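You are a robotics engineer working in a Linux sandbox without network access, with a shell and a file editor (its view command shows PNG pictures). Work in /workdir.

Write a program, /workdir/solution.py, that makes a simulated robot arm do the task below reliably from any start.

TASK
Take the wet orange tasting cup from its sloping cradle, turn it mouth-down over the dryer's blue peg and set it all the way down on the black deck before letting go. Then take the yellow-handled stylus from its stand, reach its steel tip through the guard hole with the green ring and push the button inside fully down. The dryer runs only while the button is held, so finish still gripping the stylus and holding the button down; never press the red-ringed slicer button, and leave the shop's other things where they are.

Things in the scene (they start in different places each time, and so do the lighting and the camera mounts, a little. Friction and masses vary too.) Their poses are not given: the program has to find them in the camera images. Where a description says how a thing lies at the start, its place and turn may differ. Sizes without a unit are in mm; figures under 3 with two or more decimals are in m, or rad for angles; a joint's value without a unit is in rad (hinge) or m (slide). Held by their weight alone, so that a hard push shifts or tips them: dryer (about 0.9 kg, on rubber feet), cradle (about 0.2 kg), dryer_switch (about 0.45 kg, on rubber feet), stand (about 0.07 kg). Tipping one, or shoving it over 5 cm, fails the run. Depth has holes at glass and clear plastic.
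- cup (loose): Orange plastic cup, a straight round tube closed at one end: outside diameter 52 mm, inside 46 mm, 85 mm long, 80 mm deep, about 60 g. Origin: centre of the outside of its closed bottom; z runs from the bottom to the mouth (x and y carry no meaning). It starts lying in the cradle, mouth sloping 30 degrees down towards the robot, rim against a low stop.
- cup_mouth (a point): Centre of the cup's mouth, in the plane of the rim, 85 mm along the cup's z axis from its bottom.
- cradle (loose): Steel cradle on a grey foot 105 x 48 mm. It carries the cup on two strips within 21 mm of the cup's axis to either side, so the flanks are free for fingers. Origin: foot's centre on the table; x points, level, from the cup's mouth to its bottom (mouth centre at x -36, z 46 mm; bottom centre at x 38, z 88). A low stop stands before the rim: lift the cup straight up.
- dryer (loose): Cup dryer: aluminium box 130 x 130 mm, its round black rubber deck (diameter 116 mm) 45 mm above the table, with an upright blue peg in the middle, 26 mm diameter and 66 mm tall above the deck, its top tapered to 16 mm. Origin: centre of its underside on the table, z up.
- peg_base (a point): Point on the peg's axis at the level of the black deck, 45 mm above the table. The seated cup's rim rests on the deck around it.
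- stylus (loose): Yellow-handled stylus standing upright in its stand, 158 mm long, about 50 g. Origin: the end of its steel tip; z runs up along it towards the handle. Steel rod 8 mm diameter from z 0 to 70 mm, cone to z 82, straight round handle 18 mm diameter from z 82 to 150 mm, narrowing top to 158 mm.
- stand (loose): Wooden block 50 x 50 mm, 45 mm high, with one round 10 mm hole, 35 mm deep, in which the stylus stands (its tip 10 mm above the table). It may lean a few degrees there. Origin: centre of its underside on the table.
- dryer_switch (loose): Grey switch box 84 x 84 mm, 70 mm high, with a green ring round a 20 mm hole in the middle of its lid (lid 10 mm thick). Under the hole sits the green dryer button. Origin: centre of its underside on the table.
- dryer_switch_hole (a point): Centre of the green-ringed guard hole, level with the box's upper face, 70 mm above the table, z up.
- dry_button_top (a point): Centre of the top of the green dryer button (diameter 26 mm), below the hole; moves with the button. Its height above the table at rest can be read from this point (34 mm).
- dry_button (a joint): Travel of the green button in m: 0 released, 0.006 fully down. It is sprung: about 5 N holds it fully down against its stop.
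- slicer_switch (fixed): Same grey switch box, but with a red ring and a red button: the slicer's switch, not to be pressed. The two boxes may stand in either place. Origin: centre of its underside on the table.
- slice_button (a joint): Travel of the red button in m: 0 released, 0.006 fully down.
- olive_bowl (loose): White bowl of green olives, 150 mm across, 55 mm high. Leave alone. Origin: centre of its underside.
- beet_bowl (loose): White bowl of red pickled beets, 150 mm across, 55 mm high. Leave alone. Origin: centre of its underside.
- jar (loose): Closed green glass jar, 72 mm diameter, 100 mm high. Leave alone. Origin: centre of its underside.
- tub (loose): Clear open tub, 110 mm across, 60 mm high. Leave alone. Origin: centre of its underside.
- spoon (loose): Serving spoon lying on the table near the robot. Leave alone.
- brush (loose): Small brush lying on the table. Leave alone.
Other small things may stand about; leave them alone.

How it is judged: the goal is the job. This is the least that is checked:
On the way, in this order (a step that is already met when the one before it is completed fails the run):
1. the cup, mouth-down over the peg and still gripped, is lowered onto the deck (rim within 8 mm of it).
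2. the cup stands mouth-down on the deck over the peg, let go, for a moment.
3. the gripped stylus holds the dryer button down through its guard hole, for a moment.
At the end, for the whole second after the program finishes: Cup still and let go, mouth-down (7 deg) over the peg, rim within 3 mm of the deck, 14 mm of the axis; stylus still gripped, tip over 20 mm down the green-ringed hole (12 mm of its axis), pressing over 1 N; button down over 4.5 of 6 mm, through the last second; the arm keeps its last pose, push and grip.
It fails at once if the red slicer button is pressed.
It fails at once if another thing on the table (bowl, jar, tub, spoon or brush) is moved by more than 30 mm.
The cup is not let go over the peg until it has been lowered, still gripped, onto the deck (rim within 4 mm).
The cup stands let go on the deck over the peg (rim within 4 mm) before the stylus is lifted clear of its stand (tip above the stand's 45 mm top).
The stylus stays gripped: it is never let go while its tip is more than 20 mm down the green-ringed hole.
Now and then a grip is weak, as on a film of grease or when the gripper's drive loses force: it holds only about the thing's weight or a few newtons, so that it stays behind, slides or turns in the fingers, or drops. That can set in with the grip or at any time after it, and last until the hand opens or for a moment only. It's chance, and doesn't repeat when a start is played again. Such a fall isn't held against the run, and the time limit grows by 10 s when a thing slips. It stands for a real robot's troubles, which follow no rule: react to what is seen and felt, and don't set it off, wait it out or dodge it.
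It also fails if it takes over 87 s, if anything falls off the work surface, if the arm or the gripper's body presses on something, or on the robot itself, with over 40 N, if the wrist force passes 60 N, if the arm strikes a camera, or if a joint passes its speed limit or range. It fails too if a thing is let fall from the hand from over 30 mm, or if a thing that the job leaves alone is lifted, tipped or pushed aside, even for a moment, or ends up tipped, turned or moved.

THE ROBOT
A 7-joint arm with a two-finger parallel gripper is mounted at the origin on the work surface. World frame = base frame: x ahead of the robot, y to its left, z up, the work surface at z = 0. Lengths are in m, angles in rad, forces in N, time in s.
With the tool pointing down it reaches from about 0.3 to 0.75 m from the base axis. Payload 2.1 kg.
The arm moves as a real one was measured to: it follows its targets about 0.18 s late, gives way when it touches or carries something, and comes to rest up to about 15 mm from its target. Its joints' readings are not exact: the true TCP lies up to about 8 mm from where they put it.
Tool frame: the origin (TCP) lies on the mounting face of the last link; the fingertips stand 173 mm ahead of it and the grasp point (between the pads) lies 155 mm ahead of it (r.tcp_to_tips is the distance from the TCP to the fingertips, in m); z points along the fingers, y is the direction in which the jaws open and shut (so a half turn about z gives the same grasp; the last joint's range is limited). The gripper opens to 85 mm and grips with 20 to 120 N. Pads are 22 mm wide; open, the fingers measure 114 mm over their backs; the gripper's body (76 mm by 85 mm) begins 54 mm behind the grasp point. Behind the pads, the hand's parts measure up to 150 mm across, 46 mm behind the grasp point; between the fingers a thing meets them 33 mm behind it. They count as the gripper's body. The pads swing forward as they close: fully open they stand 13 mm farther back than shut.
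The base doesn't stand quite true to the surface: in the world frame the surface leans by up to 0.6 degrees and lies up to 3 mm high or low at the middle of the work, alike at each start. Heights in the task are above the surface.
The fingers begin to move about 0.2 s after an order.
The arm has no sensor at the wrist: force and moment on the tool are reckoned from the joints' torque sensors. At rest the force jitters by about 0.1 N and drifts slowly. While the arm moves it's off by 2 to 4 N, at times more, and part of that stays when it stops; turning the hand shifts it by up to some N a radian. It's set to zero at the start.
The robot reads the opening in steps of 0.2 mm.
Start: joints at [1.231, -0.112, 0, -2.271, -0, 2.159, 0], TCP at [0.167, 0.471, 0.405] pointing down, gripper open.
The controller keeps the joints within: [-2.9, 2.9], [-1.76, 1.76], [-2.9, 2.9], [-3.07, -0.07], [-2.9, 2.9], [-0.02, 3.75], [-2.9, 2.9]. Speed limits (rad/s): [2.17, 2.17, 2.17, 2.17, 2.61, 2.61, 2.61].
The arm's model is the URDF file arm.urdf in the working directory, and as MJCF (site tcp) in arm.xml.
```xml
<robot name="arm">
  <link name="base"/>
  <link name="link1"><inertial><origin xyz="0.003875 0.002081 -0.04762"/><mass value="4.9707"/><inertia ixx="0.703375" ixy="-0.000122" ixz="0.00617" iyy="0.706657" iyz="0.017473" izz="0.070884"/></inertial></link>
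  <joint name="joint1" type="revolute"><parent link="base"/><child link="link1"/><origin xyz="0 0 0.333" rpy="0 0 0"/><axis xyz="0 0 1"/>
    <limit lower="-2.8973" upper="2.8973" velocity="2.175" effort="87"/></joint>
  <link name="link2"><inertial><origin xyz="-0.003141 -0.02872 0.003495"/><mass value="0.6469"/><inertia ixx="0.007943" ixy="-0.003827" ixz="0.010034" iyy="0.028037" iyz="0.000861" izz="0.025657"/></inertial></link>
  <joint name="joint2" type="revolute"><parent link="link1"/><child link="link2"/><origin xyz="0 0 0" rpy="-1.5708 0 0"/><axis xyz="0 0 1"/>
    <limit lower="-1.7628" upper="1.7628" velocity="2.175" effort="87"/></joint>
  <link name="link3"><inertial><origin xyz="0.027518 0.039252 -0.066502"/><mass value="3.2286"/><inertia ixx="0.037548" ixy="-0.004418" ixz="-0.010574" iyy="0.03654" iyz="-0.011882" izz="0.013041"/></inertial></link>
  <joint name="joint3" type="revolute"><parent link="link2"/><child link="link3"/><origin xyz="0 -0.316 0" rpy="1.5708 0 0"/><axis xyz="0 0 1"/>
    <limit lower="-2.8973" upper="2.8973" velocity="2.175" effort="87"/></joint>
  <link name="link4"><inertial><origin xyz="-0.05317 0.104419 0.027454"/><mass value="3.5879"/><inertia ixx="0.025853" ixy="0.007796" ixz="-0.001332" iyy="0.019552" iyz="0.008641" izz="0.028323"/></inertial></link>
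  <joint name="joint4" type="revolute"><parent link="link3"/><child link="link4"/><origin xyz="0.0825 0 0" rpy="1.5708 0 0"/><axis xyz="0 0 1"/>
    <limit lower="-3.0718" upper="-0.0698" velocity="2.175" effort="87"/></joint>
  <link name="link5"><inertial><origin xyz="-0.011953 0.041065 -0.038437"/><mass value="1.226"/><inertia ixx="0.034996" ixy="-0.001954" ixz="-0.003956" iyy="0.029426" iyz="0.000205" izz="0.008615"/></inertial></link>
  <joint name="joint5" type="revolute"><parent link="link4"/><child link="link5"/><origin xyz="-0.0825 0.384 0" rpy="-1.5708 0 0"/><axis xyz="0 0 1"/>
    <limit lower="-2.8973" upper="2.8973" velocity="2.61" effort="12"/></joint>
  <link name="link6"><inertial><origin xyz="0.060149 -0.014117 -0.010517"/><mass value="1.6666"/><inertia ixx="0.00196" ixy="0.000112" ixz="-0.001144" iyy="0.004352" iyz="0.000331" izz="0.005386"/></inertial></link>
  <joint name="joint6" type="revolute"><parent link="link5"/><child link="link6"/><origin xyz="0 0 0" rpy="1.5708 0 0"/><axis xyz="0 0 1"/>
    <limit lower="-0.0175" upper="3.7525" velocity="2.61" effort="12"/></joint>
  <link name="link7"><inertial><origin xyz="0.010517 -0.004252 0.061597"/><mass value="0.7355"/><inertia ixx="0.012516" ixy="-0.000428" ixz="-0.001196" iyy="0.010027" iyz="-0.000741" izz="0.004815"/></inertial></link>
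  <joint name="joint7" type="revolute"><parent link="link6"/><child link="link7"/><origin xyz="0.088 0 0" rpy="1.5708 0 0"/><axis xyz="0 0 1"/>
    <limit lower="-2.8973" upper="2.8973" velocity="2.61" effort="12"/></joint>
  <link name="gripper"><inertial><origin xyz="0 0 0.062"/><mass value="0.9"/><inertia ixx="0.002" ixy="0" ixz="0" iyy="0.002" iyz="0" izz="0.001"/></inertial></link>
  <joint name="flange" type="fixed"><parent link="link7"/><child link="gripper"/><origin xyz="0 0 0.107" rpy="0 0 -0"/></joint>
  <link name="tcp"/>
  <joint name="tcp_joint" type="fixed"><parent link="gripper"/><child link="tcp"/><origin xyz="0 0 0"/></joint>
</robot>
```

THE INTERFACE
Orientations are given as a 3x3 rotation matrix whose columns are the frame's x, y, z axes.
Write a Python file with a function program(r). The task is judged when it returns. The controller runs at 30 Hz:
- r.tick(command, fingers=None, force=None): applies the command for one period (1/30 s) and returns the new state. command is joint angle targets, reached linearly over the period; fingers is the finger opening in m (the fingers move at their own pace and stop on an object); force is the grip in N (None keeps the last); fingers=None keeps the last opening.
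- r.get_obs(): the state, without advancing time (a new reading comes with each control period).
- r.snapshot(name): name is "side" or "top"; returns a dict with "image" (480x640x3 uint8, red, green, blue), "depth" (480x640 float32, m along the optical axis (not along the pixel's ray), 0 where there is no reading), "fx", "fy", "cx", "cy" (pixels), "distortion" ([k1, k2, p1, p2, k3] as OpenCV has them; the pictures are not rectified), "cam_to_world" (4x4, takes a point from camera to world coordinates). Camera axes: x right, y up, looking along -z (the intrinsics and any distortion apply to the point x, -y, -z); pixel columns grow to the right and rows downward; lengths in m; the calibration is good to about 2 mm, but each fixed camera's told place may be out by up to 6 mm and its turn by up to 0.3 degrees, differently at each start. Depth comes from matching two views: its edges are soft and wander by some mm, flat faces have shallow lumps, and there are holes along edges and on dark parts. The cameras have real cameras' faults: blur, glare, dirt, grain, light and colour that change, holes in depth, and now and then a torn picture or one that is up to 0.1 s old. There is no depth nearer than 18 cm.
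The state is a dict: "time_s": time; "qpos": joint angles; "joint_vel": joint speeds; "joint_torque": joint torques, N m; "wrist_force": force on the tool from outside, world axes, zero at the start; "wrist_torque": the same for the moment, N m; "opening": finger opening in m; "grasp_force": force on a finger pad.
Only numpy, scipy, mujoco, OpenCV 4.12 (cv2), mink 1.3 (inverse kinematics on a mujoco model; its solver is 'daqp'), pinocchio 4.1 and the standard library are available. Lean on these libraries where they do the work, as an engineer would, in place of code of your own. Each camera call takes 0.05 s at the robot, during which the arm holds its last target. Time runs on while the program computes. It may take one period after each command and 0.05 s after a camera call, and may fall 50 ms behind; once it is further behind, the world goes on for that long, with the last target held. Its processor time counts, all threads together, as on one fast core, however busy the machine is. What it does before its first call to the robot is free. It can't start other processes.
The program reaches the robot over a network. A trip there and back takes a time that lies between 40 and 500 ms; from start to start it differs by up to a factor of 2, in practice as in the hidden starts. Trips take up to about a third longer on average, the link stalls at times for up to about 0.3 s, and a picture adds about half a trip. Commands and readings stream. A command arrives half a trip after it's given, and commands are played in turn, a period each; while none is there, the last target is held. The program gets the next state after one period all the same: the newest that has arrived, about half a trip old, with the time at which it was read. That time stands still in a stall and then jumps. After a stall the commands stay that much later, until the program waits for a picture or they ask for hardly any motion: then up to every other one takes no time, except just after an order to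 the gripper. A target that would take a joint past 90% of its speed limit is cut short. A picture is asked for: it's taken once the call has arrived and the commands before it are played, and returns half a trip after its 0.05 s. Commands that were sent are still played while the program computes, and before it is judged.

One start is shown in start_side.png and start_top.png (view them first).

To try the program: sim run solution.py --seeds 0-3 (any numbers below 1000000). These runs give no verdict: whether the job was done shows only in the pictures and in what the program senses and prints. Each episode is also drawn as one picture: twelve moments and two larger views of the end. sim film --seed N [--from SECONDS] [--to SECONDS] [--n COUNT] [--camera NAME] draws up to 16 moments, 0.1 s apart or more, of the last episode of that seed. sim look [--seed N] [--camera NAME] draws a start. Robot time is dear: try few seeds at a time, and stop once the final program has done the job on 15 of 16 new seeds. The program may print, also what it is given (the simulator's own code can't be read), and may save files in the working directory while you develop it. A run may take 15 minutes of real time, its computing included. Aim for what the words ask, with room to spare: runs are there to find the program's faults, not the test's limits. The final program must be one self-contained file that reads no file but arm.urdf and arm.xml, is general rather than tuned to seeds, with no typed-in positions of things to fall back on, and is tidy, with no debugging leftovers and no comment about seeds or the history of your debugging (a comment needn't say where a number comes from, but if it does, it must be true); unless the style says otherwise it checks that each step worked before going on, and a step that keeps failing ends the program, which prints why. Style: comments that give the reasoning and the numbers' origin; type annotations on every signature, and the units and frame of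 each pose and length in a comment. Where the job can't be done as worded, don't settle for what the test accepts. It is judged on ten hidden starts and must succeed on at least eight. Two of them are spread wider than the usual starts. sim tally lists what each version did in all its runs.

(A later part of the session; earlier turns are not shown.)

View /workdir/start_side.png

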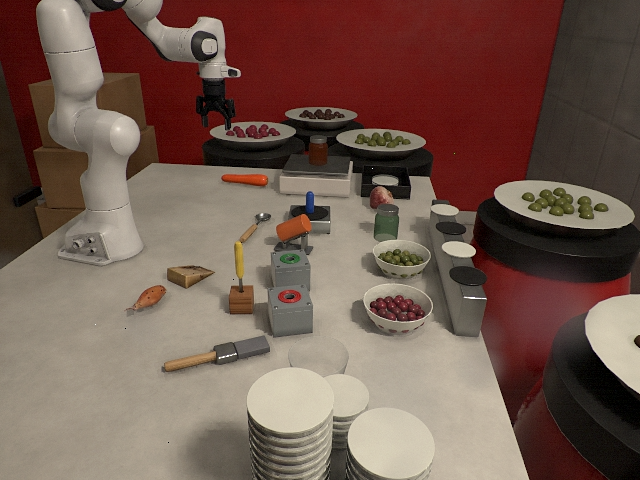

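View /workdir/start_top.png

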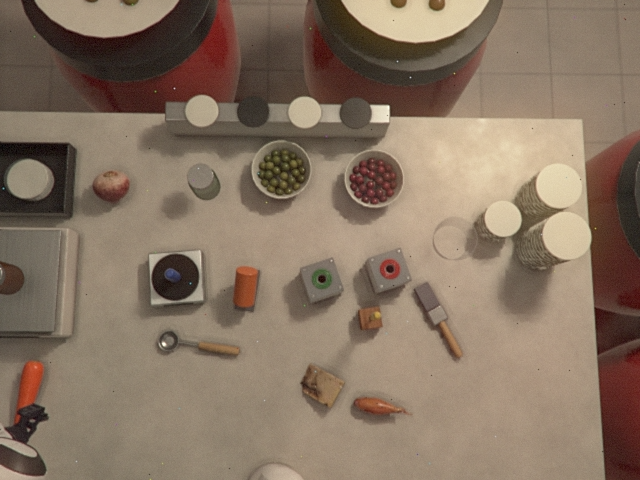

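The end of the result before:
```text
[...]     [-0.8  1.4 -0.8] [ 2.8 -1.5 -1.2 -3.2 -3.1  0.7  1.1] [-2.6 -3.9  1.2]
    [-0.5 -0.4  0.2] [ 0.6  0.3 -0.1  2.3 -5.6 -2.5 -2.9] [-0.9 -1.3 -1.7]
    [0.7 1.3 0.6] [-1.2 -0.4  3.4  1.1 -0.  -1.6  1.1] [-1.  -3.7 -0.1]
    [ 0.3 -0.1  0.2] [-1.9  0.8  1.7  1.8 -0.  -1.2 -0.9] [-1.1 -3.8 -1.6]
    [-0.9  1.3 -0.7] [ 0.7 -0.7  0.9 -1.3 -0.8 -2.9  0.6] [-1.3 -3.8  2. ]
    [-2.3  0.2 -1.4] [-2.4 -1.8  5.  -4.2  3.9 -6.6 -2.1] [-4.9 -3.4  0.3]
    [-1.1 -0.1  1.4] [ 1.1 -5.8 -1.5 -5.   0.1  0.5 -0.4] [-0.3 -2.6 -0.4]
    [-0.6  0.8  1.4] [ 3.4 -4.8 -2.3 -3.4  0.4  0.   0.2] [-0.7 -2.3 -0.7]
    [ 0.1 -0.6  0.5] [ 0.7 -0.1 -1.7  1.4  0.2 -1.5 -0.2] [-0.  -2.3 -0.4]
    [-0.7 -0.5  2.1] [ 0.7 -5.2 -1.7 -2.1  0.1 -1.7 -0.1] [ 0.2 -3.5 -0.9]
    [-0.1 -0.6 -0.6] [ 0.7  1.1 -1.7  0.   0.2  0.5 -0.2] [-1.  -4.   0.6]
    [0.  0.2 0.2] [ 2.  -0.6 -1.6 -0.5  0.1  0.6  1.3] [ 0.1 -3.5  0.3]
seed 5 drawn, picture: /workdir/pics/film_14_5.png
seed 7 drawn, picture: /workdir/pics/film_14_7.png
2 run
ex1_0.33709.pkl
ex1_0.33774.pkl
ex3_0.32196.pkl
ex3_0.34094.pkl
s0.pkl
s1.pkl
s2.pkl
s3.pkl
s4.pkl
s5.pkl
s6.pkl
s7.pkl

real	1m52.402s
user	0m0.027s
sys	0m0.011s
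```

```bash
cd /workdir; ls -la data; cat > dev/salv.py <<'E'
import pickle
def salvage(f):
    u=pickle._Unpickler(open(f,'rb'))
    try: u.load()
    except Exception as e: pass
    st=u.metastack+[u.stack]
    first,log=st[0][0],st[0][1]
    snaps=[s for s in st[1] if isinstance(s,tuple) and len(s)==4]
    return first,log,snaps
if __name__=='__main__':
  for f in ('0.32196','0.34094'):
    a=salvage(f'data/ex3_{f}.pkl'); print(len(a[1]),len(a[2]))
E
python dev/salv.py
```

```text
total 308992
drwxr-xr-x 2 agent agent     4096 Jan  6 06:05 .
drwxr-xr-x 5 agent agent     4096 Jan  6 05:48 ..
-rw-r--r-- 1 agent agent 39461226 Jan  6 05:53 ex1_0.33709.pkl
-rw-r--r-- 1 agent agent 39461226 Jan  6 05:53 ex1_0.33774.pkl
-rw-r--r-- 1 agent agent 67108864 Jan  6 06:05 ex3_0.32196.pkl
-rw-r--r-- 1 agent agent 67108864 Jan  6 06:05 ex3_0.34094.pkl
-rw-r--r-- 1 agent agent 12904941 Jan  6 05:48 s0.pkl
-rw-r--r-- 1 agent agent 12904941 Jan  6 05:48 s1.pkl
-rw-r--r-- 1 agent agent 12904941 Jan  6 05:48 s2.pkl
-rw-r--r-- 1 agent agent 12904941 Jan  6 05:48 s3.pkl
-rw-r--r-- 1 agent agent 12904941 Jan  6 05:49 s4.pkl
-rw-r--r-- 1 agent agent 12904941 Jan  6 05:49 s5.pkl
-rw-r--r-- 1 agent agent 12904941 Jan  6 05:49 s6.pkl
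-rw-r--r-- 1 agent agent 12904941 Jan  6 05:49 s7.pkl
1886 12
1886 12
```

```bash
cd /workdir; cat > dev/t4.py <<'E'
exec(open('dev/t1.py').read().split("if __name__")[0]+open('dev/c_things.py').read()+open('dev/d_arm.py').read())
import sys; sys.path.insert(0,'dev')
from salv import salvage
K=Kinematics()
def tips(xw=.0103,y0=.007,y1=.012,y2=.0125,z0=.0178,z1=.012): return Part(np.array([[sx*xw,sy*y,z] for z,y in ((z0,y0),(z1,y1),(-.019,y2)) for sx in (-1,1) for sy in (-1,1)]),'dark',(-.012,1))
TIPS=tips()
if __name__=='__main__':
  rows=[]
  for i,f in enumerate(('0.34094','0.32196')):
    first,log,snaps=salvage(f'data/ex3_{f}.pkl')
    S=survey(first); print(S.peg*1e3,S.hole*1e3,Rotation.from_matrix(S.lean).as_rotvec()*1e3)
    r0=[];r1=[]; y=0
    for k in (2,4,6,10,0,1,3,5,7,8,9,11):
        n,o,t,s=snaps[k]
        H=pose_of([0,0,-.003],S.lean)@K.hand(o['qpos'])
        V=[View(S.cameras['top'],[t]),View(S.cameras['side'],[s])]
        tilt=k in(2,4,6,10)
        if tilt: F=fit_outline(V,[TIPS],H,pose_of(H[:3,3]),[.01,.01,.01,0,0,0],(7,4,3,2,2)); y=F.pose[1,3]-H[1,3]
        else:
            H2=shifted(H,[0,y,0]); F=fit_outline(V[1:],[TIPS],H2,pose_of(H[:3,3]),[.01,0,.01,0,0,0],(7,4,3,2,2))
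        print(k,H[:3,3]*1e3,(F.pose-H)[:3,3]*1e3,F.hits,round(F.share,2))
        if tilt: r0+=[draw(V[0],[TIPS],F.pose,15,8),draw(V[1],[TIPS],F.pose,15,8)]
        else: r1.append(draw(V[1],[TIPS],F.pose,15,8))
    rows+=[np.hstack(r0),np.hstack(r1)]
  cv2.imwrite('pics/t2.png',np.vstack(rows))
E
OMP_NUM_THREADS=1 python dev/t4.py
```

View /workdir/pics/t2.png

```text
[601.7 274.8  45. ] [ 572.7 -322.9   70. ] [-10.9   0.2   0. ]
2 [389.2 119.8 105.5] [-4.4  0.5 -2.5] 36 0.92
4 [460.  160.8 133.3] [-3.5 -1.5 -2.7] 37 0.88
6 [459.1 160.9 135.9] [-4.4  0.5 -3. ] 35 0.9
10 [ 419.2 -276.3  140.5] [-1.2  3.3 -2.7] 38 0.88
0 [401.5 161.2 194.7] [-5.8  3.3 -5.5] 12 0.63
1 [391.  119.8 103. ] [-4.3  3.3 -4.2] 16 1.0
3 [391.3 120.9 105.2] [-4.7  3.3 -4.1] 18 1.0
5 [460.4 160.7 135.4] [-5.2  3.3 -6.4] 18 0.95
7 [461.  102.2 235.2] [-4.3  3.3 -6.1] 17 0.81
8 [ 420.3 -276.7  240.5] [-3.4  3.3 -4.9] 18 0.67
9 [ 420.7 -278.1  138. ] [-4.   3.3 -4.3] 18 0.69
11 [ 420.8 -277.3  140. ] [-3.9  3.3 -4.1] 18 0.69
[589.5 255.5  45. ] [ 569.3 -180.5   70. ] [-9.4  1.5  0. ]
2 [389.4 119.6 105.2] [-5.8 -2.9 -2.4] 38 0.93
4 [460.2 160.6 133. ] [-5.2 -3.3 -3.2] 29 0.71
6 [459.3 160.7 135.6] [-6.6 -1.5 -1.3] 36 0.92
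10 [ 419.4 -276.5  139.5] [-0.6  1.7 -1.8] 36 0.84
0 [401.7 160.9 194.4] [-7.4  1.7 -3.9] 18 0.95
1 [391.1 119.7 102.6] [-7.6  1.7 -5.2] 19 1.0
3 [391.5 120.7 104.9] [-7.6  1.7 -3.9] 18 1.0
5 [460.6 160.5 135. ] [-7.5  1.7 -5.2] 19 1.0
7 [461.3 101.8 234.7] [-9.8  1.7 -3.3] 9 0.43
8 [ 420.7 -277.1  239.5] [-1.5  1.7 -3.5] 18 0.67
9 [ 420.9 -278.4  137. ] [-2.8  1.7 -3. ] 22 0.85
11 [ 420.9 -277.6  139. ] [-3.1  1.7 -3.4] 24 0.92
```

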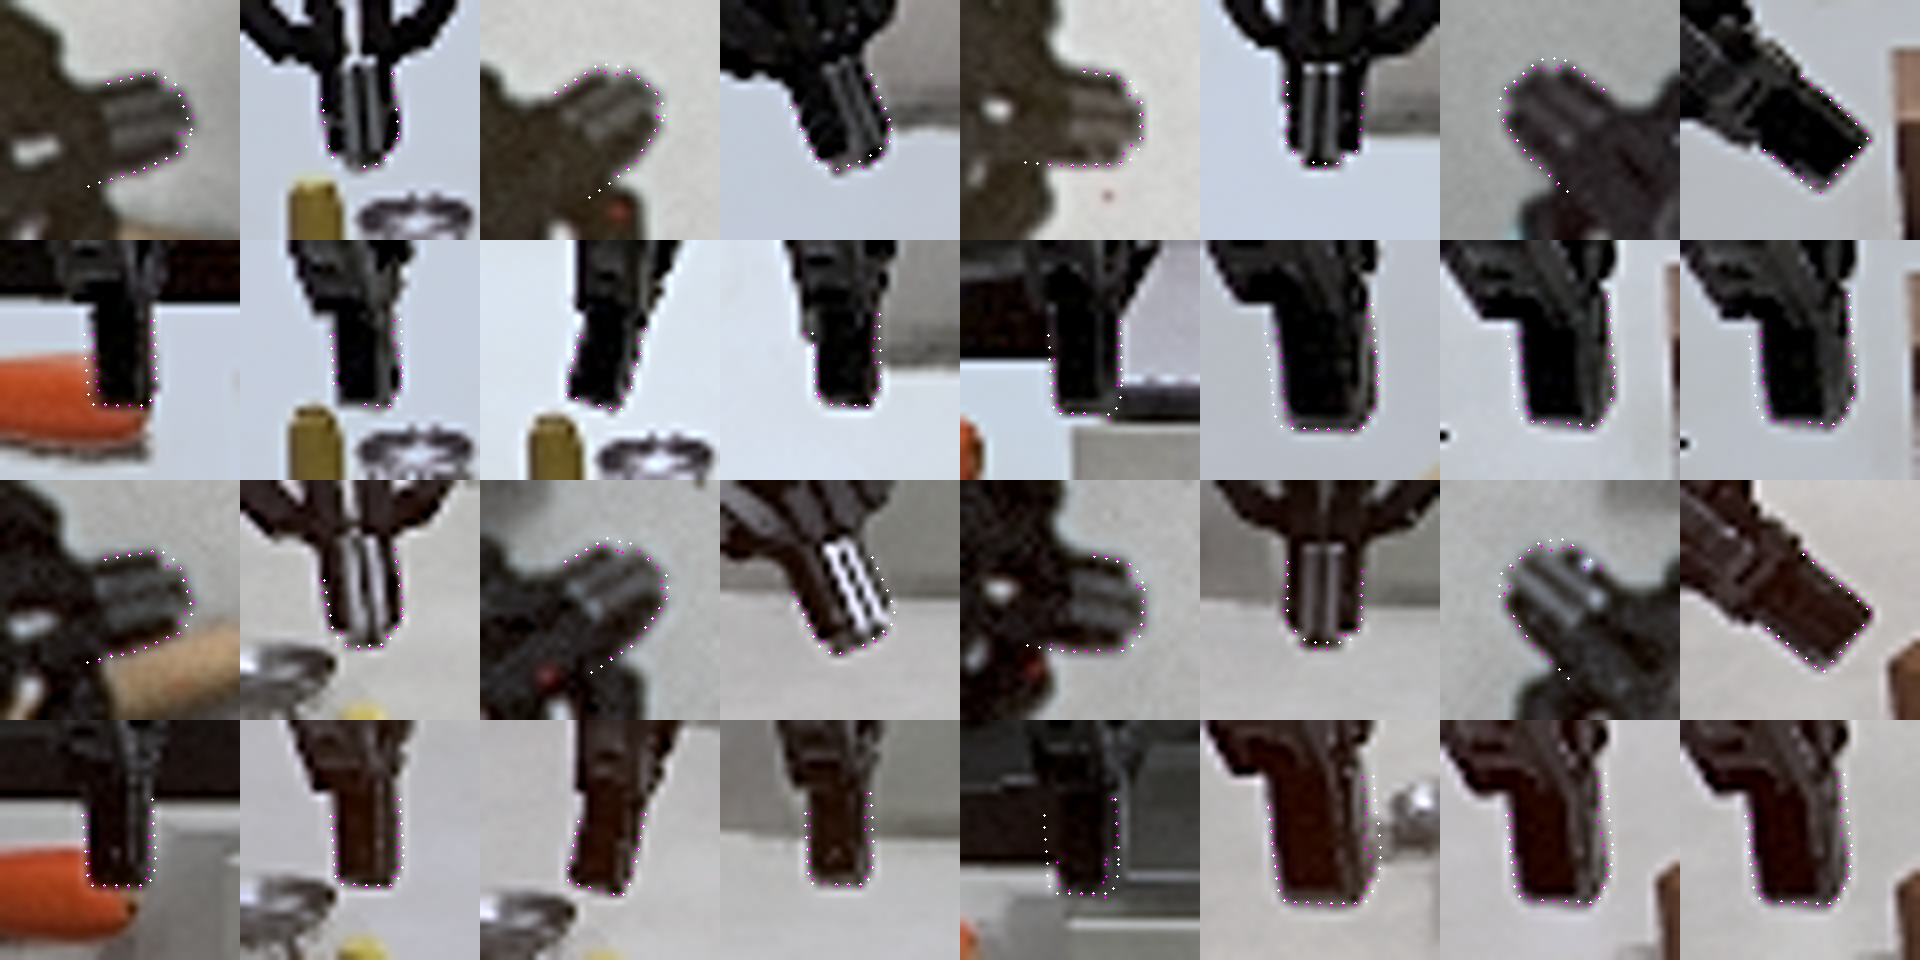

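```bash
cd /workdir; python - <<'E'
s=open('dev/b_vision.py').read()
a=s.index("    basis = np.diag(doubt)"); b=s.index("def edge_loss")
s=s[:a]+'''    basis = np.diag(doubt)[:, np.nonzero(doubt)[0]]
    free = basis.shape[1]
    # Blur and bloom make an outline swell or shrink, so each view gets one more unknown for that.
    x = np.zeros(free + len(views))
    pose = guess
    edges: list[tuple[int, Edges]] = []

    def misfits(x: Array) -> Array:
        trial = nudged(guess, frame, basis @ x[:free])
        return np.concatenate([e.misfit(trial) + SWELL * x[free + i] for i, e in edges])

    def residuals(x: Array) -> Array:
        # Edges count as good to a pixel each: neighbours share their errors of blur and shading.
        return np.r_[misfits(x) * weight, x]

    for reach in reaches:
        edges = [(i, e) for i, v in enumerate(views) for p in parts if (e := find_edges(v, p, pose, reach))]
        if not edges:
            return Fit(guess, 0, 0.0)
        weight = np.concatenate([e.weight for _, e in edges])
        x = least_squares(residuals, x, loss=edge_loss(len(x), reach / 3), max_nfev=6).x
        pose = nudged(guess, frame, basis @ x[:free])
    hit = (np.abs(misfits(x)) < 1) & (weight > 0.3)
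    return Fit(pose, int(hit.sum()), float(hit.mean()))


'''+s[b:]
s=s.replace('''@dataclass(frozen=True)
class Part:''','''SWELL = 0.5  # pixels by which an outline typically seems too wide or too narrow


@dataclass(frozen=True)
class Part:''')
open('dev/b_vision.py','w').write(s)
E
cat > dev/t5.py <<'E'
exec(open('dev/t4.py').read().split("TIPS=tips()")[0]); TIPS=tips()
obs=[]
for i,f in enumerate(('0.34094','0.32196','0.33774','0.33709')):
    if i<2: first,log,snaps=salvage(f'data/ex3_{f}.pkl'); ks=[(k,k in(2,4,6,10)) for k in range(1,12) if k!=7]
    else: first=pickle.load(open(f'data/s{i-2}.pkl','rb')); log,snaps=pickle.load(open(f'data/ex1_{f}.pkl','rb')); ks=[(2,1),(5,1),(6,0)]
    S=survey(first)
    for k,tilt in ks:
        n,o,t,s=snaps[k]; B=pose_of([0,0,-.003],S.lean); H=B@K.hand(o['qpos'])
        V=[View(S.cameras['top'],[t]),View(S.cameras['side'],[s])][0 if tilt else 1:]
        F=fit_outline(V,[TIPS],H,pose_of(H[:3,3]),[.01,.01*tilt,.01,0,0,0],(7,4,3,2,2))
        if tilt: print(i,k,(F.pose-H)[:3,3]*1e3,F.share)
        for v in V:
            e=find_edges(v,TIPS,F.pose,2); obs.append((i,k,o,B,e,v))
def tor(o): return o['joint_torque']
def run(mode):
    def unpack(x): return x[:7],x[7:14],x[14:42].reshape(4,7),x[42:66].reshape(4,6),x[66:69],x[69:]
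    def res(x,per=False):
        off,flex,offs,cam,shape,sw=unpack(x); out=[]
        for j,(i,k,o,B,e,v) in enumerate(obs):
            q=o['qpos']+off*.004*('s' in mode)+offs[i]*.004*('p' in mode)-flex*tor(o)*np.array([1,1,1,1,2,2,2])*1e-4*('f' in mode)
            c=cam[i]*[.005,.005,.002,.002,.002,.003]; H=nudged(B@K.hand(q),pose_of([.5,0,0]),c)
            m=Edges(e.camera,e.points*[1+shape[0]*.1,1+shape[1]*.1,1]+[0,0,shape[2]*.001],e.normals,e.found,e.weight).misfit(H)
            out.append((m+.5*sw[j])*e.weight)
        return out if per else np.r_[np.concatenate(out)*2,x]
    n=69+len(obs); s=least_squares(res,np.zeros(n),loss=edge_loss(n,1.),max_nfev=25)
    off,flex,offs,cam,shape,sw=unpack(s.x)
    print(mode,'cost',round(s.cost,1),'off',off*4,'flex',flex,'shape',shape,'swell',sw.mean().round(2)); 
    if 'p' in mode: print(offs*4)
    print(cam*[5,5,2,2,2,3])
for m in ('','s','sf','p','pf','spf'): run(m)
E
OMP_NUM_THREADS=1 python dev/t5.py
```

```text
0 2 [-4.5  1.1 -2.4] 0.9230769230769231
0 4 [-3.  -1.7 -3.8] 0.8809523809523809
0 6 [-4.3  1.  -3.1] 0.9230769230769231
0 10 [-1.2  3.3 -2.7] 0.9302325581395349
1 2 [-5.9 -2.6 -1.9] 0.926829268292683
1 4 [-5.1 -3.5 -3.6] 0.7560975609756098
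1 6 [-6.5 -1.1 -2.1] 0.9487179487179487
1 10 [-0.8  1.7 -1.6] 0.8837209302325582
2 2 [-2.3 -2.9 -6.5] 0.7560975609756098
2 5 [-1.5 -1.  -9.2] 0.7954545454545454
3 2 [-6.6  4.6 -7. ] 0.8048780487804879
3 5 [-5.1  6.9 -9.3] 0.8409090909090909
 cost 161.6 off [0. 0. 0. 0. 0. 0. 0.] flex [0. 0. 0. 0. 0. 0. 0.] shape [-1.6 -0.2  1.5] swell 0.24
[[-3.8  1.9 -2.4 -1.1  1.8  5. ]
 [-5.2 -0.6 -1.3 -2.1  1.5  9.9]
 [-2.7 -2.4 -6.   0.5  0.   2.2]
 [-6.3  5.2 -6.4 -0.   0.1  4.5]]
s cost 96.4 off [ 0.3  7.2  2.6 -0.7  6.2 -7.1 -0.7] flex [-0.  0. -0. -0. -0.  0.  0.] shape [-1.6 -0.1 -0.9] swell 0.21
[[-0.4 -0.4 -0.7  1.1 -0.  -2.4]
 [-1.8 -2.4  0.5 -0.5 -0.5  2.4]
 [ 0.1 -1.5 -2.6  1.  -0.1 -1.1]
 [-3.6  6.  -2.6  0.3 -0.   0.9]]
sf cost 95.9 off [ 0.5  8.2  2.5 -0.6  6.1 -6.6 -0.7] flex [-0.  -0.6  0.   0.2 -0.   0.6 -0. ] shape [-1.6 -0.1 -0.8] swell 0.22
[[-0.5 -0.4 -0.7  1.1  0.1 -2.4]
 [-1.8 -2.4  0.4 -0.4 -0.4  2.4]
 [ 0.1 -1.5 -2.5  1.1 -0.  -1.1]
 [-3.5  6.  -2.5  0.4  0.   1. ]]
p cost 103.6 off [0. 0. 0. 0. 0. 0. 0.] flex [0. 0. 0. 0. 0. 0. 0.] shape [-1.5 -0.2 -0.3] swell 0.23
[[ 0.   4.6  1.3 -2.1  5.  -4.3 -0.4]
 [ 2.   2.9  3.2 -2.5  2.9 -5.9 -0.8]
 [ 0.1  4.7  0.5 -3.8  5.7 -4.4  0.3]
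 [ 1.8  4.7  2.2 -4.   5.9 -4.9  0.2]]
[[-0.8  0.4 -0.8  0.6  0.2 -0.1]
 [-2.1 -3.4 -0.3 -0.7  0.1  1.7]
 [ 0.5 -0.6 -2.5  1.   0.   0.1]
 [-3.2  5.3 -2.3  0.5  0.   0.1]]
pf cost 103.1 off [0. 0. 0. 0. 0. 0. 0.] flex [ 0.  -0.  -0.1  0.5 -0.1  0.7 -0. ] shape [-1.5 -0.2 -0.2] swell 0.23
[[ 0.1  4.6  1.2 -1.5  5.  -4.1 -0.4]
 [ 2.   2.7  3.1 -1.9  2.9 -5.5 -0.8]
 [ 0.1  4.6  0.5 -3.4  6.  -4.2  0.3]
 [ 2.   4.5  2.4 -3.3  6.  -4.6  0.3]]
[[-0.8  0.4 -0.7  0.6  0.3 -0.1]
 [-2.  -3.3 -0.2 -0.6  0.2  1.7]
 [ 0.5 -0.6 -2.4  1.   0.   0.2]
 [-3.1  5.2 -2.3  0.6  0.   0.2]]
spf cost 92.0 off [ 0.5  6.7  2.2 -0.5  5.5 -5.9 -0.5] flex [ 0.1 -0.4  0.1  0.3 -0.   0.3 -0. ] shape [-1.5 -0.2 -0.5] swell 0.22
[[-1.2  1.8 -0.4  0.5  1.3  0.5 -0.3]
 [ 0.8  0.1  1.5  0.2 -0.6 -1.3 -0.6]
 [-0.5  2.4 -0.3 -0.5  2.7 -2.4  0.3]
 [ 1.3  2.3  1.4 -0.7  2.1 -2.7  0.1]]
[[-0.8  0.5 -0.4  0.8  0.  -0.7]
 [-2.1 -3.3  0.1 -0.5 -0.1  1. ]
 [ 0.5 -0.5 -1.4  1.2  0.1 -0.2]
 [-3.1  5.2 -1.2  0.8  0.  -0.2]]
```

```bash
cd /workdir; cat > dev/t6.py <<'E'
exec(open('dev/t4.py').read().split("def tips(")[0])
def tips(xp,xb,yp,yb,z0,z1): return Part(np.array([[sx*x,sy*y,z] for x,y,z in ((xp,yp,z0),(xb,yb,z1),(xp,yp,-19),(xb,yb+.5,-19)) for sx in (-1,1) for sy in (-1,1)])/1e3,'dark',(-.010,1))
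D=[]
for i,f in enumerate(('0.34094','0.32196','0.33774','0.33709')):
    if i<2: first,log,snaps=salvage(f'data/ex3_{f}.pkl'); ks=[(k,k in(2,4,6,10)) for k in range(1,12) if k!=7]
    else: first=pickle.load(open(f'data/s{i-2}.pkl','rb')); log,snaps=pickle.load(open(f'data/ex1_{f}.pkl','rb')); ks=[(2,1),(5,1),(6,0)]
    S=survey(first)
    for k,tilt in ks:
        n,o,t,s=snaps[k]; D.append((i,k,o,pose_of([0,0,-.003],S.lean),[View(S.cameras['top'],[t]),View(S.cameras['side'],[s])][0 if tilt else 1:]))
off=np.array([.3,7.2,2.6,-.7,6.2,-7.1,-.7])*1e-3; cam=np.array([[-0.4,-0.4,-0.7,1.1,-0.,-2.4],[-1.8,-2.4,0.5,-0.5,-0.5,2.4],[0.1,-1.5,-2.6,1.,-0.1,-1.1],[-3.6,6.,-2.6,0.3,-0.,0.9]])*1e-3
def hand(i,o,B,off,cam): return nudged(B@K.hand(o['qpos']+off),pose_of([.5,0,0]),cam[i])
def cost(sh):
    T=tips(*sh); c=[]
    for i,k,o,B,V in D:
        H=hand(i,o,B,off,cam)
        for v in V:
            e=find_edges(v,T,H,2.5); m=e.misfit(H)[e.weight>.5]; m=m-np.median(m)*.7; c.append(np.log1p((m/.5)**2))
    return np.concatenate(c).mean()
from scipy.optimize import minimize
sh=np.array([10.5,8,7,12.5,18,13])
for it in range(3):
    r=minimize(cost,sh,method='Nelder-Mead',options=dict(maxfev=150,initial_simplex=np.vstack([sh,sh+np.eye(6)]))); sh=r.x; print('shape',sh,r.fun); T=tips(*sh)
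    obs=[(i,o,B,find_edges(v,T,hand(i,o,B,off,cam),2.5)) for i,k,o,B,V in D for v in V]
    def res(x):
        return np.r_[np.concatenate([(e.misfit(hand(i,o,B,x[:7]*.005,x[7:31].reshape(4,6)*[.005,.005,.002,.002,.002,.003]))+.5*x[31+j])*e.weight*2 for j,(i,o,B,e) in enumerate(obs)]),x]
    n=31+len(obs); s=least_squares(res,np.zeros(n),loss=edge_loss(n,1.),max_nfev=20); off=s.x[:7]*.005; cam=s.x[7:31].reshape(4,6)*[.005,.005,.002,.002,.002,.003]; print(s.cost,off*1e3,s.x[31:].mean()); print(cam*1e3)
for i,k,o,B,V in D:
    if len(V)==2:
        H=B@K.hand(o['qpos']+off); F=fit_outline(V,[T],H,pose_of(H[:3,3]),[.01,.01,.01,0,0,0],(7,4,3,2,2)); print(i,k,(F.pose-H)[:3,3]*1e3,F.hits,round(F.share,2))
E
OMP_NUM_THREADS=1 python dev/t6.py
cat > dev/id3.py <<'E'
exec(open('dev/a_base.py').read()+open('dev/d_arm.py').read())
import sys; sys.path.insert(0,'dev')
from salv import salvage
import pickle
np.set_printoptions(precision=3,suppress=True,linewidth=200)
K=Kinematics()
segs=[]
for L,S in [salvage('data/ex3_0.34094.pkl')[1:],pickle.load(open('data/ex1_0.33709.pkl','rb'))]:
    T=np.array([l[1]['time_s'] for l in L]); C=np.array([l[0] for l in L]); Q=np.array([l[1]['qpos'] for l in L]); V=np.array([l[1]['joint_vel'] for l in L]); G=np.array([l[1]['joint_torque'] for l in L])
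    b=np.r_[0,np.nonzero(np.diff(T)>.3)[0]+1,len(T)]
    for a,e in zip(b[:-1],b[1:]):
        if e-a<25: continue
        idx=np.arange(a,e); t0=np.percentile(T[idx]-(idx-a)/30,80); u=idx[np.r_[True,np.diff(T[idx])>0]]; A=np.gradient(V[u],T[u],axis=0)
        J=np.array([K.jacobian(q) for q in Q[u]]); MA=[]
        for q,a_ in zip(Q[u],A):
            K.jacobian(q); mujoco.mj_crb(K.model,K.state.data); o=np.zeros(7); mujoco.mj_mulM(K.model,K.state.data,o,a_); MA.append(o)
        segs.append((T[u],Q[u],V[u],J,np.array(MA),t0+(idx-a)/30,C[idx],G[u],len(L)))
print(len(segs))
def model(x,mode):
    out=[]
    for k,(t,q,v,J,MA,tc,C,G,_) in enumerate(segs):
        Dq,fr,off,(kx,dx,ms,kr),ld,g=x[:7],x[7:14],x[14:21],x[21:25],x[25:32]*('l' in mode),x[32:39]*('g' in mode)
        c=np.stack([np.interp(t-x[39+k],tc,C[:,j]) for j in range(7)],1); e=c-q
        w=np.einsum('nij,nj->ni',J,e)*([kx]*3+[kr]*3)-np.einsum('nij,nj->ni',J,v)*([dx]*3+[2]*3)
        tau=JOINT_SPRING*e-Dq*v+np.einsum('nij,ni->nj',J,w)-ms*MA-(fr+ld*abs(G))*np.sign(v)-off-g*G
        out.append(tau[(abs(v)>.006)&(np.abs(v).max(1,keepdims=True)<.5)])
    return np.concatenate(out)
for mode in ('','l','g','lg'):
    x0=np.r_[JOINT_DAMPER,FRICTION,FRICTION_SKEW,238,14,.6,15,np.zeros(14),np.ones(len(segs))*.2]
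    s=least_squares(lambda x:np.r_[model(x,mode),x[25:39]],x0,loss='cauchy',f_scale=.05,x_scale=abs(x0)+.05,max_nfev=40); x=s.x
    print(mode,s.cost,np.median(abs(s.fun)),'D',x[:7],'fr',x[7:14],'off',x[14:21],x[21:25],'ld',x[25:32],'g',x[32:39],sep='\n ')
E
OMP_NUM_THREADS=1 python dev/id3.py
```

```text
shape [10.4  8.1  7.4 13.4 17.5 12.5] 0.34106266610020874
103.39102237934684 [ 0.4  7.3  2.3  0.5  6.4 -7.2 -1.5] -0.6014702023697637
[[-1.  -0.4 -0.9  0.2  0.1 -2.4]
 [-2.4 -2.6  0.4 -0.9 -0.4  2.1]
 [-0.5 -1.4 -3.   0.5 -0.1 -1. ]
 [-4.3  6.  -3.1 -0.3 -0.   1.1]]
shape [ 9.7  6.2  5.4 13.3 17.5  8.8] 0.17497377072061052
54.70941796022558 [ 0.7  7.1  1.5  0.3  6.7 -8.1  0.8] 0.07699605824522135
[[-0.8 -0.3 -1.   0.2 -0.  -2.2]
 [-2.1 -2.5  0.3 -0.9 -0.7  2.4]
 [-0.4 -1.1 -2.8  0.3 -0.1 -1.4]
 [-4.1  6.4 -2.7 -0.2 -0.   1. ]]
shape [ 9.8  6.1  5.3 13.6 17.6  8.7] 0.17205384233313048
55.41956928327052 [ 0.8  7.2  1.4  0.5  6.7 -8.4  0.9] -0.0316779677955889
[[-0.7 -0.3 -1.2  0.2 -0.  -2.2]
 [-2.1 -2.5  0.2 -0.9 -0.8  2.5]
 [-0.4 -1.  -2.7  0.4 -0.1 -1.4]
 [-4.   6.4 -2.7 -0.3 -0.1  0.9]]
0 2 [-0.7  0.6 -1.1] 36 1.0
0 4 [-0.4  0.1 -1.3] 37 0.97
0 6 [-0.3  0.1 -0.8] 36 0.97
0 10 [-1.4 -0.5 -1.4] 42 1.0
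1 2 [-2.4 -2.1 -0.6] 39 1.0
1 4 [-2.5 -1.8 -0.6] 32 0.82
1 6 [-2.5 -2.2  0.4] 37 1.0
1 10 [-0.9 -2.4 -0.2] 42 1.0
2 2 [-0.1 -1.1 -2.7] 34 0.87
2 5 [-0.9 -0.8 -3.2] 39 0.95
3 2 [-4.4  6.4 -2.8] 37 0.95
3 5 [-3.9  6.4 -3. ] 41 1.0
35

 8.93808434189615
 0.05394918735094098
 D
 [6.909 7.905 6.688 6.129 3.589 2.57  1.444]
 fr
 [0.63  0.961 0.763 1.093 1.    0.479 0.521]
 off
 [-0.02   0.12   0.14  -0.186  0.124  0.031 -0.125]
 [323.725  24.319   0.79   14.434]
 ld
 [ 0.  0. -0. -0. -0. -0. -0.]
 g
 [-0.  0. -0.  0.  0.  0. -0.]
l
 8.79840099088551
 0.053658988076410695
 D
 [6.716 7.775 6.862 6.148 3.573 2.54  1.434]
 fr
 [0.746 1.202 0.749 1.208 1.051 0.485 0.492]
 off
 [-0.059  0.104  0.146 -0.179  0.147  0.034 -0.114]
 [321.958  23.755   0.802  14.131]
 ld
 [-0.077 -0.009 -0.05  -0.005 -0.055 -0.004  0.036]
 g
 [ 0.  0. -0.  0. -0.  0.  0.]
g
 8.297715888580257
 0.044856179692649004
 D
 [6.845 7.067 6.861 6.61  3.616 2.588 1.502]
 fr
 [0.651 1.105 0.756 1.131 0.967 0.468 0.503]
 off
 [-0.006 -0.534  0.134 -0.07   0.105  0.032 -0.117]
 [346.777  27.422   0.869  14.497]
 ld
 [ 0.  0. -0.  0. -0.  0. -0.]
 g
 [-0.013 -0.023 -0.048 -0.006  0.035 -0.001  0.032]
lg
 8.212180564769017
 0.04373080995219958
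 D
 [6.735 7.033 6.942 6.401 3.606 2.589 1.486]
 fr
 [0.761 1.141 0.796 1.229 0.994 0.473 0.496]
 off
 [-0.043 -0.54   0.111 -0.098  0.116  0.034 -0.116]
 [343.775  26.926   0.881  14.277]
 ld
 [-0.08  -0.001 -0.045 -0.005 -0.021 -0.004  0.014]
 g
 [-0.001 -0.023 -0.062 -0.005  0.032 -0.     0.023]
```

```bash
cd /workdir; cat > dev/id4.py <<'E'
exec(open('dev/id3.py').read().split("def model")[0])
def grav(q):
    K.state.update(q); d=K.state.data; mujoco.mj_forward(K.model,d); return d.qfrc_bias.copy()
GR=[np.array([grav(q) for q in s[1]]) for s in segs]
print(np.percentile(np.vstack([s[7]-g for s,g in zip(segs,GR)]),[10,50,90],axis=0))
def model(x,mode):
    out=[]
    for k,(t,q,v,J,MA,tc,C,G,_) in enumerate(segs):
        Dq,fr,off,(kx,dx,ms,kr),g,fz=x[:7],x[7:14],x[14:21],x[21:25],x[25:32]*('g' in mode)*(np.arange(7)==1 if '2' in mode else 1),x[32]*('z' in mode)
        if 'F' in mode: kx,dx,kr,ms=400,37,15,1
        c=np.stack([np.interp(t-x[39+k],tc,C[:,j]) for j in range(7)],1); e=c-q
        w=np.einsum('nij,nj->ni',J,e)*([kx]*3+[kr]*3)-np.einsum('nij,nj->ni',J,v)*([dx]*3+[2]*3)
        tau=JOINT_SPRING*e-Dq*v+np.einsum('nij,ni->nj',J,w)-ms*MA-fr*np.sign(v)-off-g*GR[k]-fz*J[:,2]
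        out.append(tau[(abs(v)>.012)&(np.abs(v).max(1,keepdims=True)<.5)])
    return np.concatenate(out)
for mode in ('z','g2','gz2','F','Fz','Fg2','Fg'):
    x0=np.r_[JOINT_DAMPER,FRICTION,FRICTION_SKEW,338,24,.8,15,np.zeros(14),np.ones(len(segs))*.2]
    s=least_squares(lambda x:np.r_[model(x,mode),x[25:39]*.01],x0,loss='cauchy',f_scale=.05,x_scale=abs(x0)+.05,max_nfev=40); x=s.x
    print(mode,s.cost,np.median(abs(s.fun)),'\n D',x[:7],'\n fr',x[7:14],'\n off',x[14:21],'\n',x[21:25],'g',x[25:32],x[32])
E
OMP_NUM_THREADS=1 python dev/id4.py
```

```text
35
[[-1.174 -1.194 -0.603 -4.035 -0.831 -1.997 -1.092]
 [ 0.317  0.979  0.821 -1.197 -0.12  -0.118 -0.468]
 [ 2.024  2.762  2.289  2.87   1.374  0.949  0.534]]
z 7.485157486121952 0.048526114366086476 
 D [6.932 7.265 6.65  6.704 3.644 2.577 1.486] 
 fr [0.629 1.045 0.767 1.102 1.001 0.468 0.52 ] 
 off [-0.007 -0.777  0.14   0.559  0.126  0.174 -0.129] 
 [343.939  26.71    0.836  14.54 ] g [-0. -0.  0. -0.  0. -0. -0.] -1.7173851966653104
g2 7.41928127440849 0.04564311703216879 
 D [6.965 7.041 6.678 6.482 3.598 2.612 1.489] 
 fr [0.631 1.071 0.764 1.129 1.004 0.466 0.52 ] 
 off [-0.002 -0.512  0.147 -0.205  0.124  0.03  -0.128] 
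 [345.712  27.16    0.857  14.555] g [-0.    -0.022 -0.    -0.     0.    -0.    -0.   ] 1.138568748100265e-09
gz2 7.347106769736671 0.04465637497473218 
 D [6.938 7.057 6.643 6.604 3.61  2.611 1.492] 
 fr [0.632 1.077 0.771 1.123 1.004 0.463 0.521] 
 off [-0.003 -0.748  0.142  0.181  0.125  0.102 -0.129] 
 [348.766  27.294   0.851  14.624] g [-0.    -0.014 -0.    -0.    -0.     0.     0.   ] -0.8676988060128444
F 8.723963289443647 0.05553834748680997 
 D [6.631 7.024 6.75  6.208 3.615 2.746 1.546] 
 fr [0.648 1.146 0.76  1.235 1.009 0.444 0.529] 
 off [ 0.013  0.156  0.159 -0.235  0.13   0.025 -0.13 ] 
 [5420.126   -9.495   13.853  -23.023] g [-0. -0.  0. -0. -0.  0.  0.] -2.0068167625161447e-05
Fz 8.202194594267029 0.051757791553424276 
 D [6.407 7.09  6.734 6.743 3.769 2.755 1.562] 
 fr [0.664 1.154 0.776 1.194 1.003 0.446 0.529] 
 off [ 0.031 -0.998  0.138  0.728  0.124  0.209 -0.129] 
 [69468.783  3415.158  -179.102 -3774.073] g [-0. -0. -0.  0. -0. -0.  0.] -2.1856697577883524
Fg2 7.854177306107195 0.04913783133982741 
 D [6.663 6.837 6.657 6.246 3.641 2.724 1.549] 
 fr [0.658 1.17  0.74  1.234 1.01  0.446 0.53 ] 
 off [ 0.029 -0.555  0.189 -0.238  0.129  0.026 -0.129] 
 [ 50942.545 -15284.335    289.651 -10948.674] g [-0.    -0.024  0.    -0.    -0.    -0.    -0.   ] 3.0158112371939368e-05
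Fg 7.413786324116058 0.04601246939041552 
 D [6.658 6.775 6.798 6.421 3.708 2.724 1.558] 
 fr [0.651 1.17  0.703 1.207 1.01  0.447 0.527] 
 off [ 0.022 -0.569  0.208  0.782  0.213  0.084 -0.135] 
 [ 1710486.271  -224781.554    74234.744 -2787086.382] g [ 0.    -0.025 -0.147 -0.046 -0.209 -0.025  1.437] 9.844569181652152e-06
```

```bash
cd /workdir; python - <<'E'
s=open('dev/c_things.py').read()
s=s.replace("grip_at=0.127","grip_at=0.131")
s+='''def surface_gap(thing: Thing, pose: Array, points: Array) -> Array:
    """How far (m) points (n, 3; table frame) lie outside the thing's coloured cylinder."""
    local = (points - pose[:3, 3]) @ pose[:3, :3] - thing.middle
    over = np.c_[np.hypot(local[:, 0], local[:, 1]) - thing.radius, np.abs(local[:, 2]) - np.ptp(thing.stretch) / 2]
    return np.linalg.norm(np.maximum(over, 0), axis=1) + np.minimum(over.max(axis=1), 0)


def fit_cloud(thing: Thing, points: Array, guess: Array, frame: Array, doubt: Sequence[float]) -> tuple[float, Array]:
    """A rough pose from depth alone, and its cost; the arguments are as in fit_outline()."""
    points = points[::1 + len(points) // 200]
    basis = np.diag(doubt)[:, np.nonzero(doubt)[0]]

    def residuals(x: Array) -> Array:
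        return np.r_[surface_gap(thing, nudged(guess, frame, basis @ x), points) / 0.004, x]  # 4 mm: depth noise

    found = least_squares(residuals, np.zeros(basis.shape[1]), loss=edge_loss(basis.shape[1], 1.0), max_nfev=15)
    return found.cost, nudged(guess, frame, basis @ found.x)


def reversed_pose(thing: Thing, pose: Array) -> Array:
    """The pose that fills the same cylinder with the ends exchanged."""
    return pose @ pose_of(2 * thing.middle, np.diag([1.0, -1.0, -1.0]))


def end_is_open(views: Sequence[View], cup: Array) -> float:
    """Evidence that the end taken for the bottom of the cup at this pose is in fact its mouth:
    over 0 if a camera sees into it, under 0 if one sees it shut, 0 if none faces it."""
    spots = apply(cup, lathe((CUP.stretch[1], 0.006), (CUP.stretch[1], 0.012)))
    evidence = 0.0
    for view in views:
        sight = view.camera.pose[:3, 3] - spots.mean(axis=0)
        facing = cup[:3, 2] @ sight / np.linalg.norm(sight)
        columns, rows = np.clip(view.camera.project(spots).round().astype(int), 0, [639, 479]).T
        beyond = view.depth[rows, columns] - view.camera.local(spots)[:, 2]
        beyond = beyond[(beyond > -0.015) & (view.covered[rows, columns] == 0)]
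        if facing > 0.25 and len(beyond) >= 10:
            # Through the mouth the far wall lies a radius deeper or more; the line is drawn at half.
            evidence += facing * np.clip(np.median(beyond) / 0.012 - 1, -1, 1)
    return evidence


def locate(thing: Thing, views: Sequence[View], points: Array, likely: Sequence[Array] = ()) -> Array:
    """The pose of a thing at rest, however it lies, from points (n, 3; m) of its colour and the
    poses it is likely to have, the likeliest first."""
    crowd = densest(points, 0.045, thing.name)
    centre = np.median(crowd, axis=0)
    axes = [UP] + [np.array([np.cos(a), np.sin(a), rise]) for a in np.arange(4) * np.pi / 4 for rise in (0.6, -0.6)]
    starts = [pose_of(centre, swing(UP, axis)) @ pose_of(-thing.middle) for axis in axes]
    rough = sorted((fit_cloud(thing, crowd, s, s @ pose_of(thing.middle), [0.03] * 3 + [1, 1, 0]) for s in starts),
                   key=lambda found: found[0])
    guesses = [p for p in likely if np.linalg.norm(apply(p, thing.middle) - centre) < 0.04]
    guesses += [starts[0], rough[0][1]]
    if thing is STYLUS:  # depth hardly shows the rod, so the outline has to say which end it is on
        guesses.append(reversed_pose(thing, rough[0][1]))
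    fits = [fit_outline(views, thing.parts, g, g @ pose_of(thing.middle), [0.01] * 3 + [0.15, 0.15, 0], (7, 5, 3, 2, 2))
            for g in guesses]
    fit = max(fits, key=lambda f: f.hits * f.share * (f.pose[2, 3] > -0.01))
    if fit.share < 0.5:
        raise StepFailed(f"the {thing.name} has no clear outline")
    if thing is STYLUS:
        return fit.pose
    # The cup's outline is the same both ways round. If neither end is in sight, the mouth is taken
    # to be the lower end, or, for a level cup, the end nearer to where it last pointed.
    other = reversed_pose(thing, fit.pose)
    evidence = end_is_open(views, other) - end_is_open(views, fit.pose)
    hunch = fit.pose[2, 2] + (0.2 * likely[0][:3, 2] @ fit.pose[:3, 2] if likely else 0.0)
    return fit.pose if evidence + 0.2 * hunch > 0 else other


def locate_held(thing: Thing, views: Sequence[View], hand: Array, expected: Array) -> Fit:
    """The pose of a thing in the fingers. The jaws centre it across y and keep it square to that,
    so it can only have slid along the hand's x and z and turned about its y."""
    doubt = [0.01, 0.001, 0.01, 0.004, 0.15, 0.004]
    fit = fit_outline(views, thing.parts, expected, hand, doubt, (4, 3, 2, 2))
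    points = np.vstack([v.coloured(thing.parts[0].colour, thing.purity) for v in views])
    local = (points - hand[:3, 3]) @ hand[:3, :3]
    points = points[(np.linalg.norm(local, axis=1) < 0.1) & (np.abs(local[:, 1]) < thing.radius + 0.012)]
    if len(points) < 8:
        return fit
    # It may have slipped further than the outline search reaches: start again from depth.
    starts = [nudged(expected, hand, np.array([0, 0, 0, 0, a, 0])) for a in (0.0, -0.6, 0.6)]
    _, rough = min((fit_cloud(thing, points, s, hand, [0.01, 0, 0.01, 0, 0.3, 0]) for s in starts), key=lambda f: f[0])
    slipped = fit_outline(views, thing.parts, rough, hand, doubt, (7, 5, 3, 2, 2))
    return slipped if slipped.hits * slipped.share > 1.15 * fit.hits * fit.share else fit


'''
open('dev/c_things.py','w').write(s)
E
cat > dev/t7.py <<'E'
exec(open('dev/t1.py').read().split("if __name__")[0]+open('dev/c_things.py').read())
rows=[]
for i in range(8):
    S=survey(pickle.load(open(f'data/s{i}.pkl','rb'))); row=[]
    for th,lo in ((CUP,.055),(STYLUS,.085)):
        t=time.process_time()
        P=between(np.vstack([v.coloured(th.parts[0].colour,th.purity) for v in S.views]),lo,.18)
        p=locate(th,S.views,P); f=fit_outline(S.views,th.parts,p,p,[.001,0,0,0,0,0],(2,))
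        print(th.name,len(P),p[:3,3]*1e3,np.degrees(np.arcsin(p[:3,2])),f.hits,round(f.share,2),round(time.process_time()-t,2),end=' | ')
        if th is CUP: print('%.2f %.2f'%(end_is_open(S.views,p),end_is_open(S.views,reversed_pose(th,p))),end=' ')
        row+=[draw(v,th.parts,p,30 if th is CUP else 40,4 if th is CUP else 3) for v in S.views]
    print(); rows.append(np.hstack(row))
cv2.imwrite('pics/t2.png',np.hstack([np.vstack(rows[:4]),np.vstack(rows[4:])]))
E
OMP_NUM_THREADS=1 python dev/t7.py
```

View /workdir/pics/t2.png

```text
cup 811 [563.5  33.4  45. ] [57.7 11.2 29.8] 113 0.82 0.2 | -0.25 0.00 stylus 207 [ 440.3 -116.8    8.9] [-0.2  0.1 89.8] 81 0.88 0.27 | 
cup 964 [521.6  62.5  45.7] [59.7  0.3 30.3] 145 1.0 0.2 | -0.25 0.00 stylus 221 [ 402.1 -214.     9.2] [-0.1  0.5 89.5] 90 0.84 0.36 | 
cup 1263 [545.7  35.7  45.9] [ 53.4 -19.8  29.4] 145 1.0 0.21 | -0.91 0.00 stylus 68 [ 403.1 -147.4   10.2] [-0.4  2.5 87.4] 85 0.86 0.26 | 
cup 1134 [425.4 -23.9  46.2] [ 57.  -13.4  29.5] 129 1.0 0.3 | -0.67 0.00 stylus 215 [ 503.9 -159.6   10. ] [-0.1  0.8 89.2] 89 0.86 0.4 | 
cup 1163 [562.6   7.9  46.1] [ 57.  -12.5  30. ] 145 0.99 0.23 | -0.63 0.00 stylus 231 [500.2 -87.1   9.8] [-0.3  0.  89.7] 85 0.85 0.27 | 
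cup 1045 [483.7  16.3  45. ] [ 53.6 -19.3  29.6] 143 1.0 0.2 | -0.98 0.00 stylus 179 [418.1 -82.6   8.4] [-0.1  0.9 89.1] 84 0.9 0.27 | 
cup 1188 [493.7   1.7  45.9] [57.9 -9.4 30.4] 149 1.0 0.2 | -0.74 0.00 stylus 229 [ 443.8 -188.     9.8] [-0.3  0.6 89.3] 92 0.88 0.26 | 
cup 1135 [519.6  14.9  44.9] [55.6 14.1 30.6] 145 1.0 0.19 | -0.22 0.00 stylus 199 [ 440.5 -136.9   10.4] [-0.3  1.2 88.8] 88 0.89 0.27 |
```

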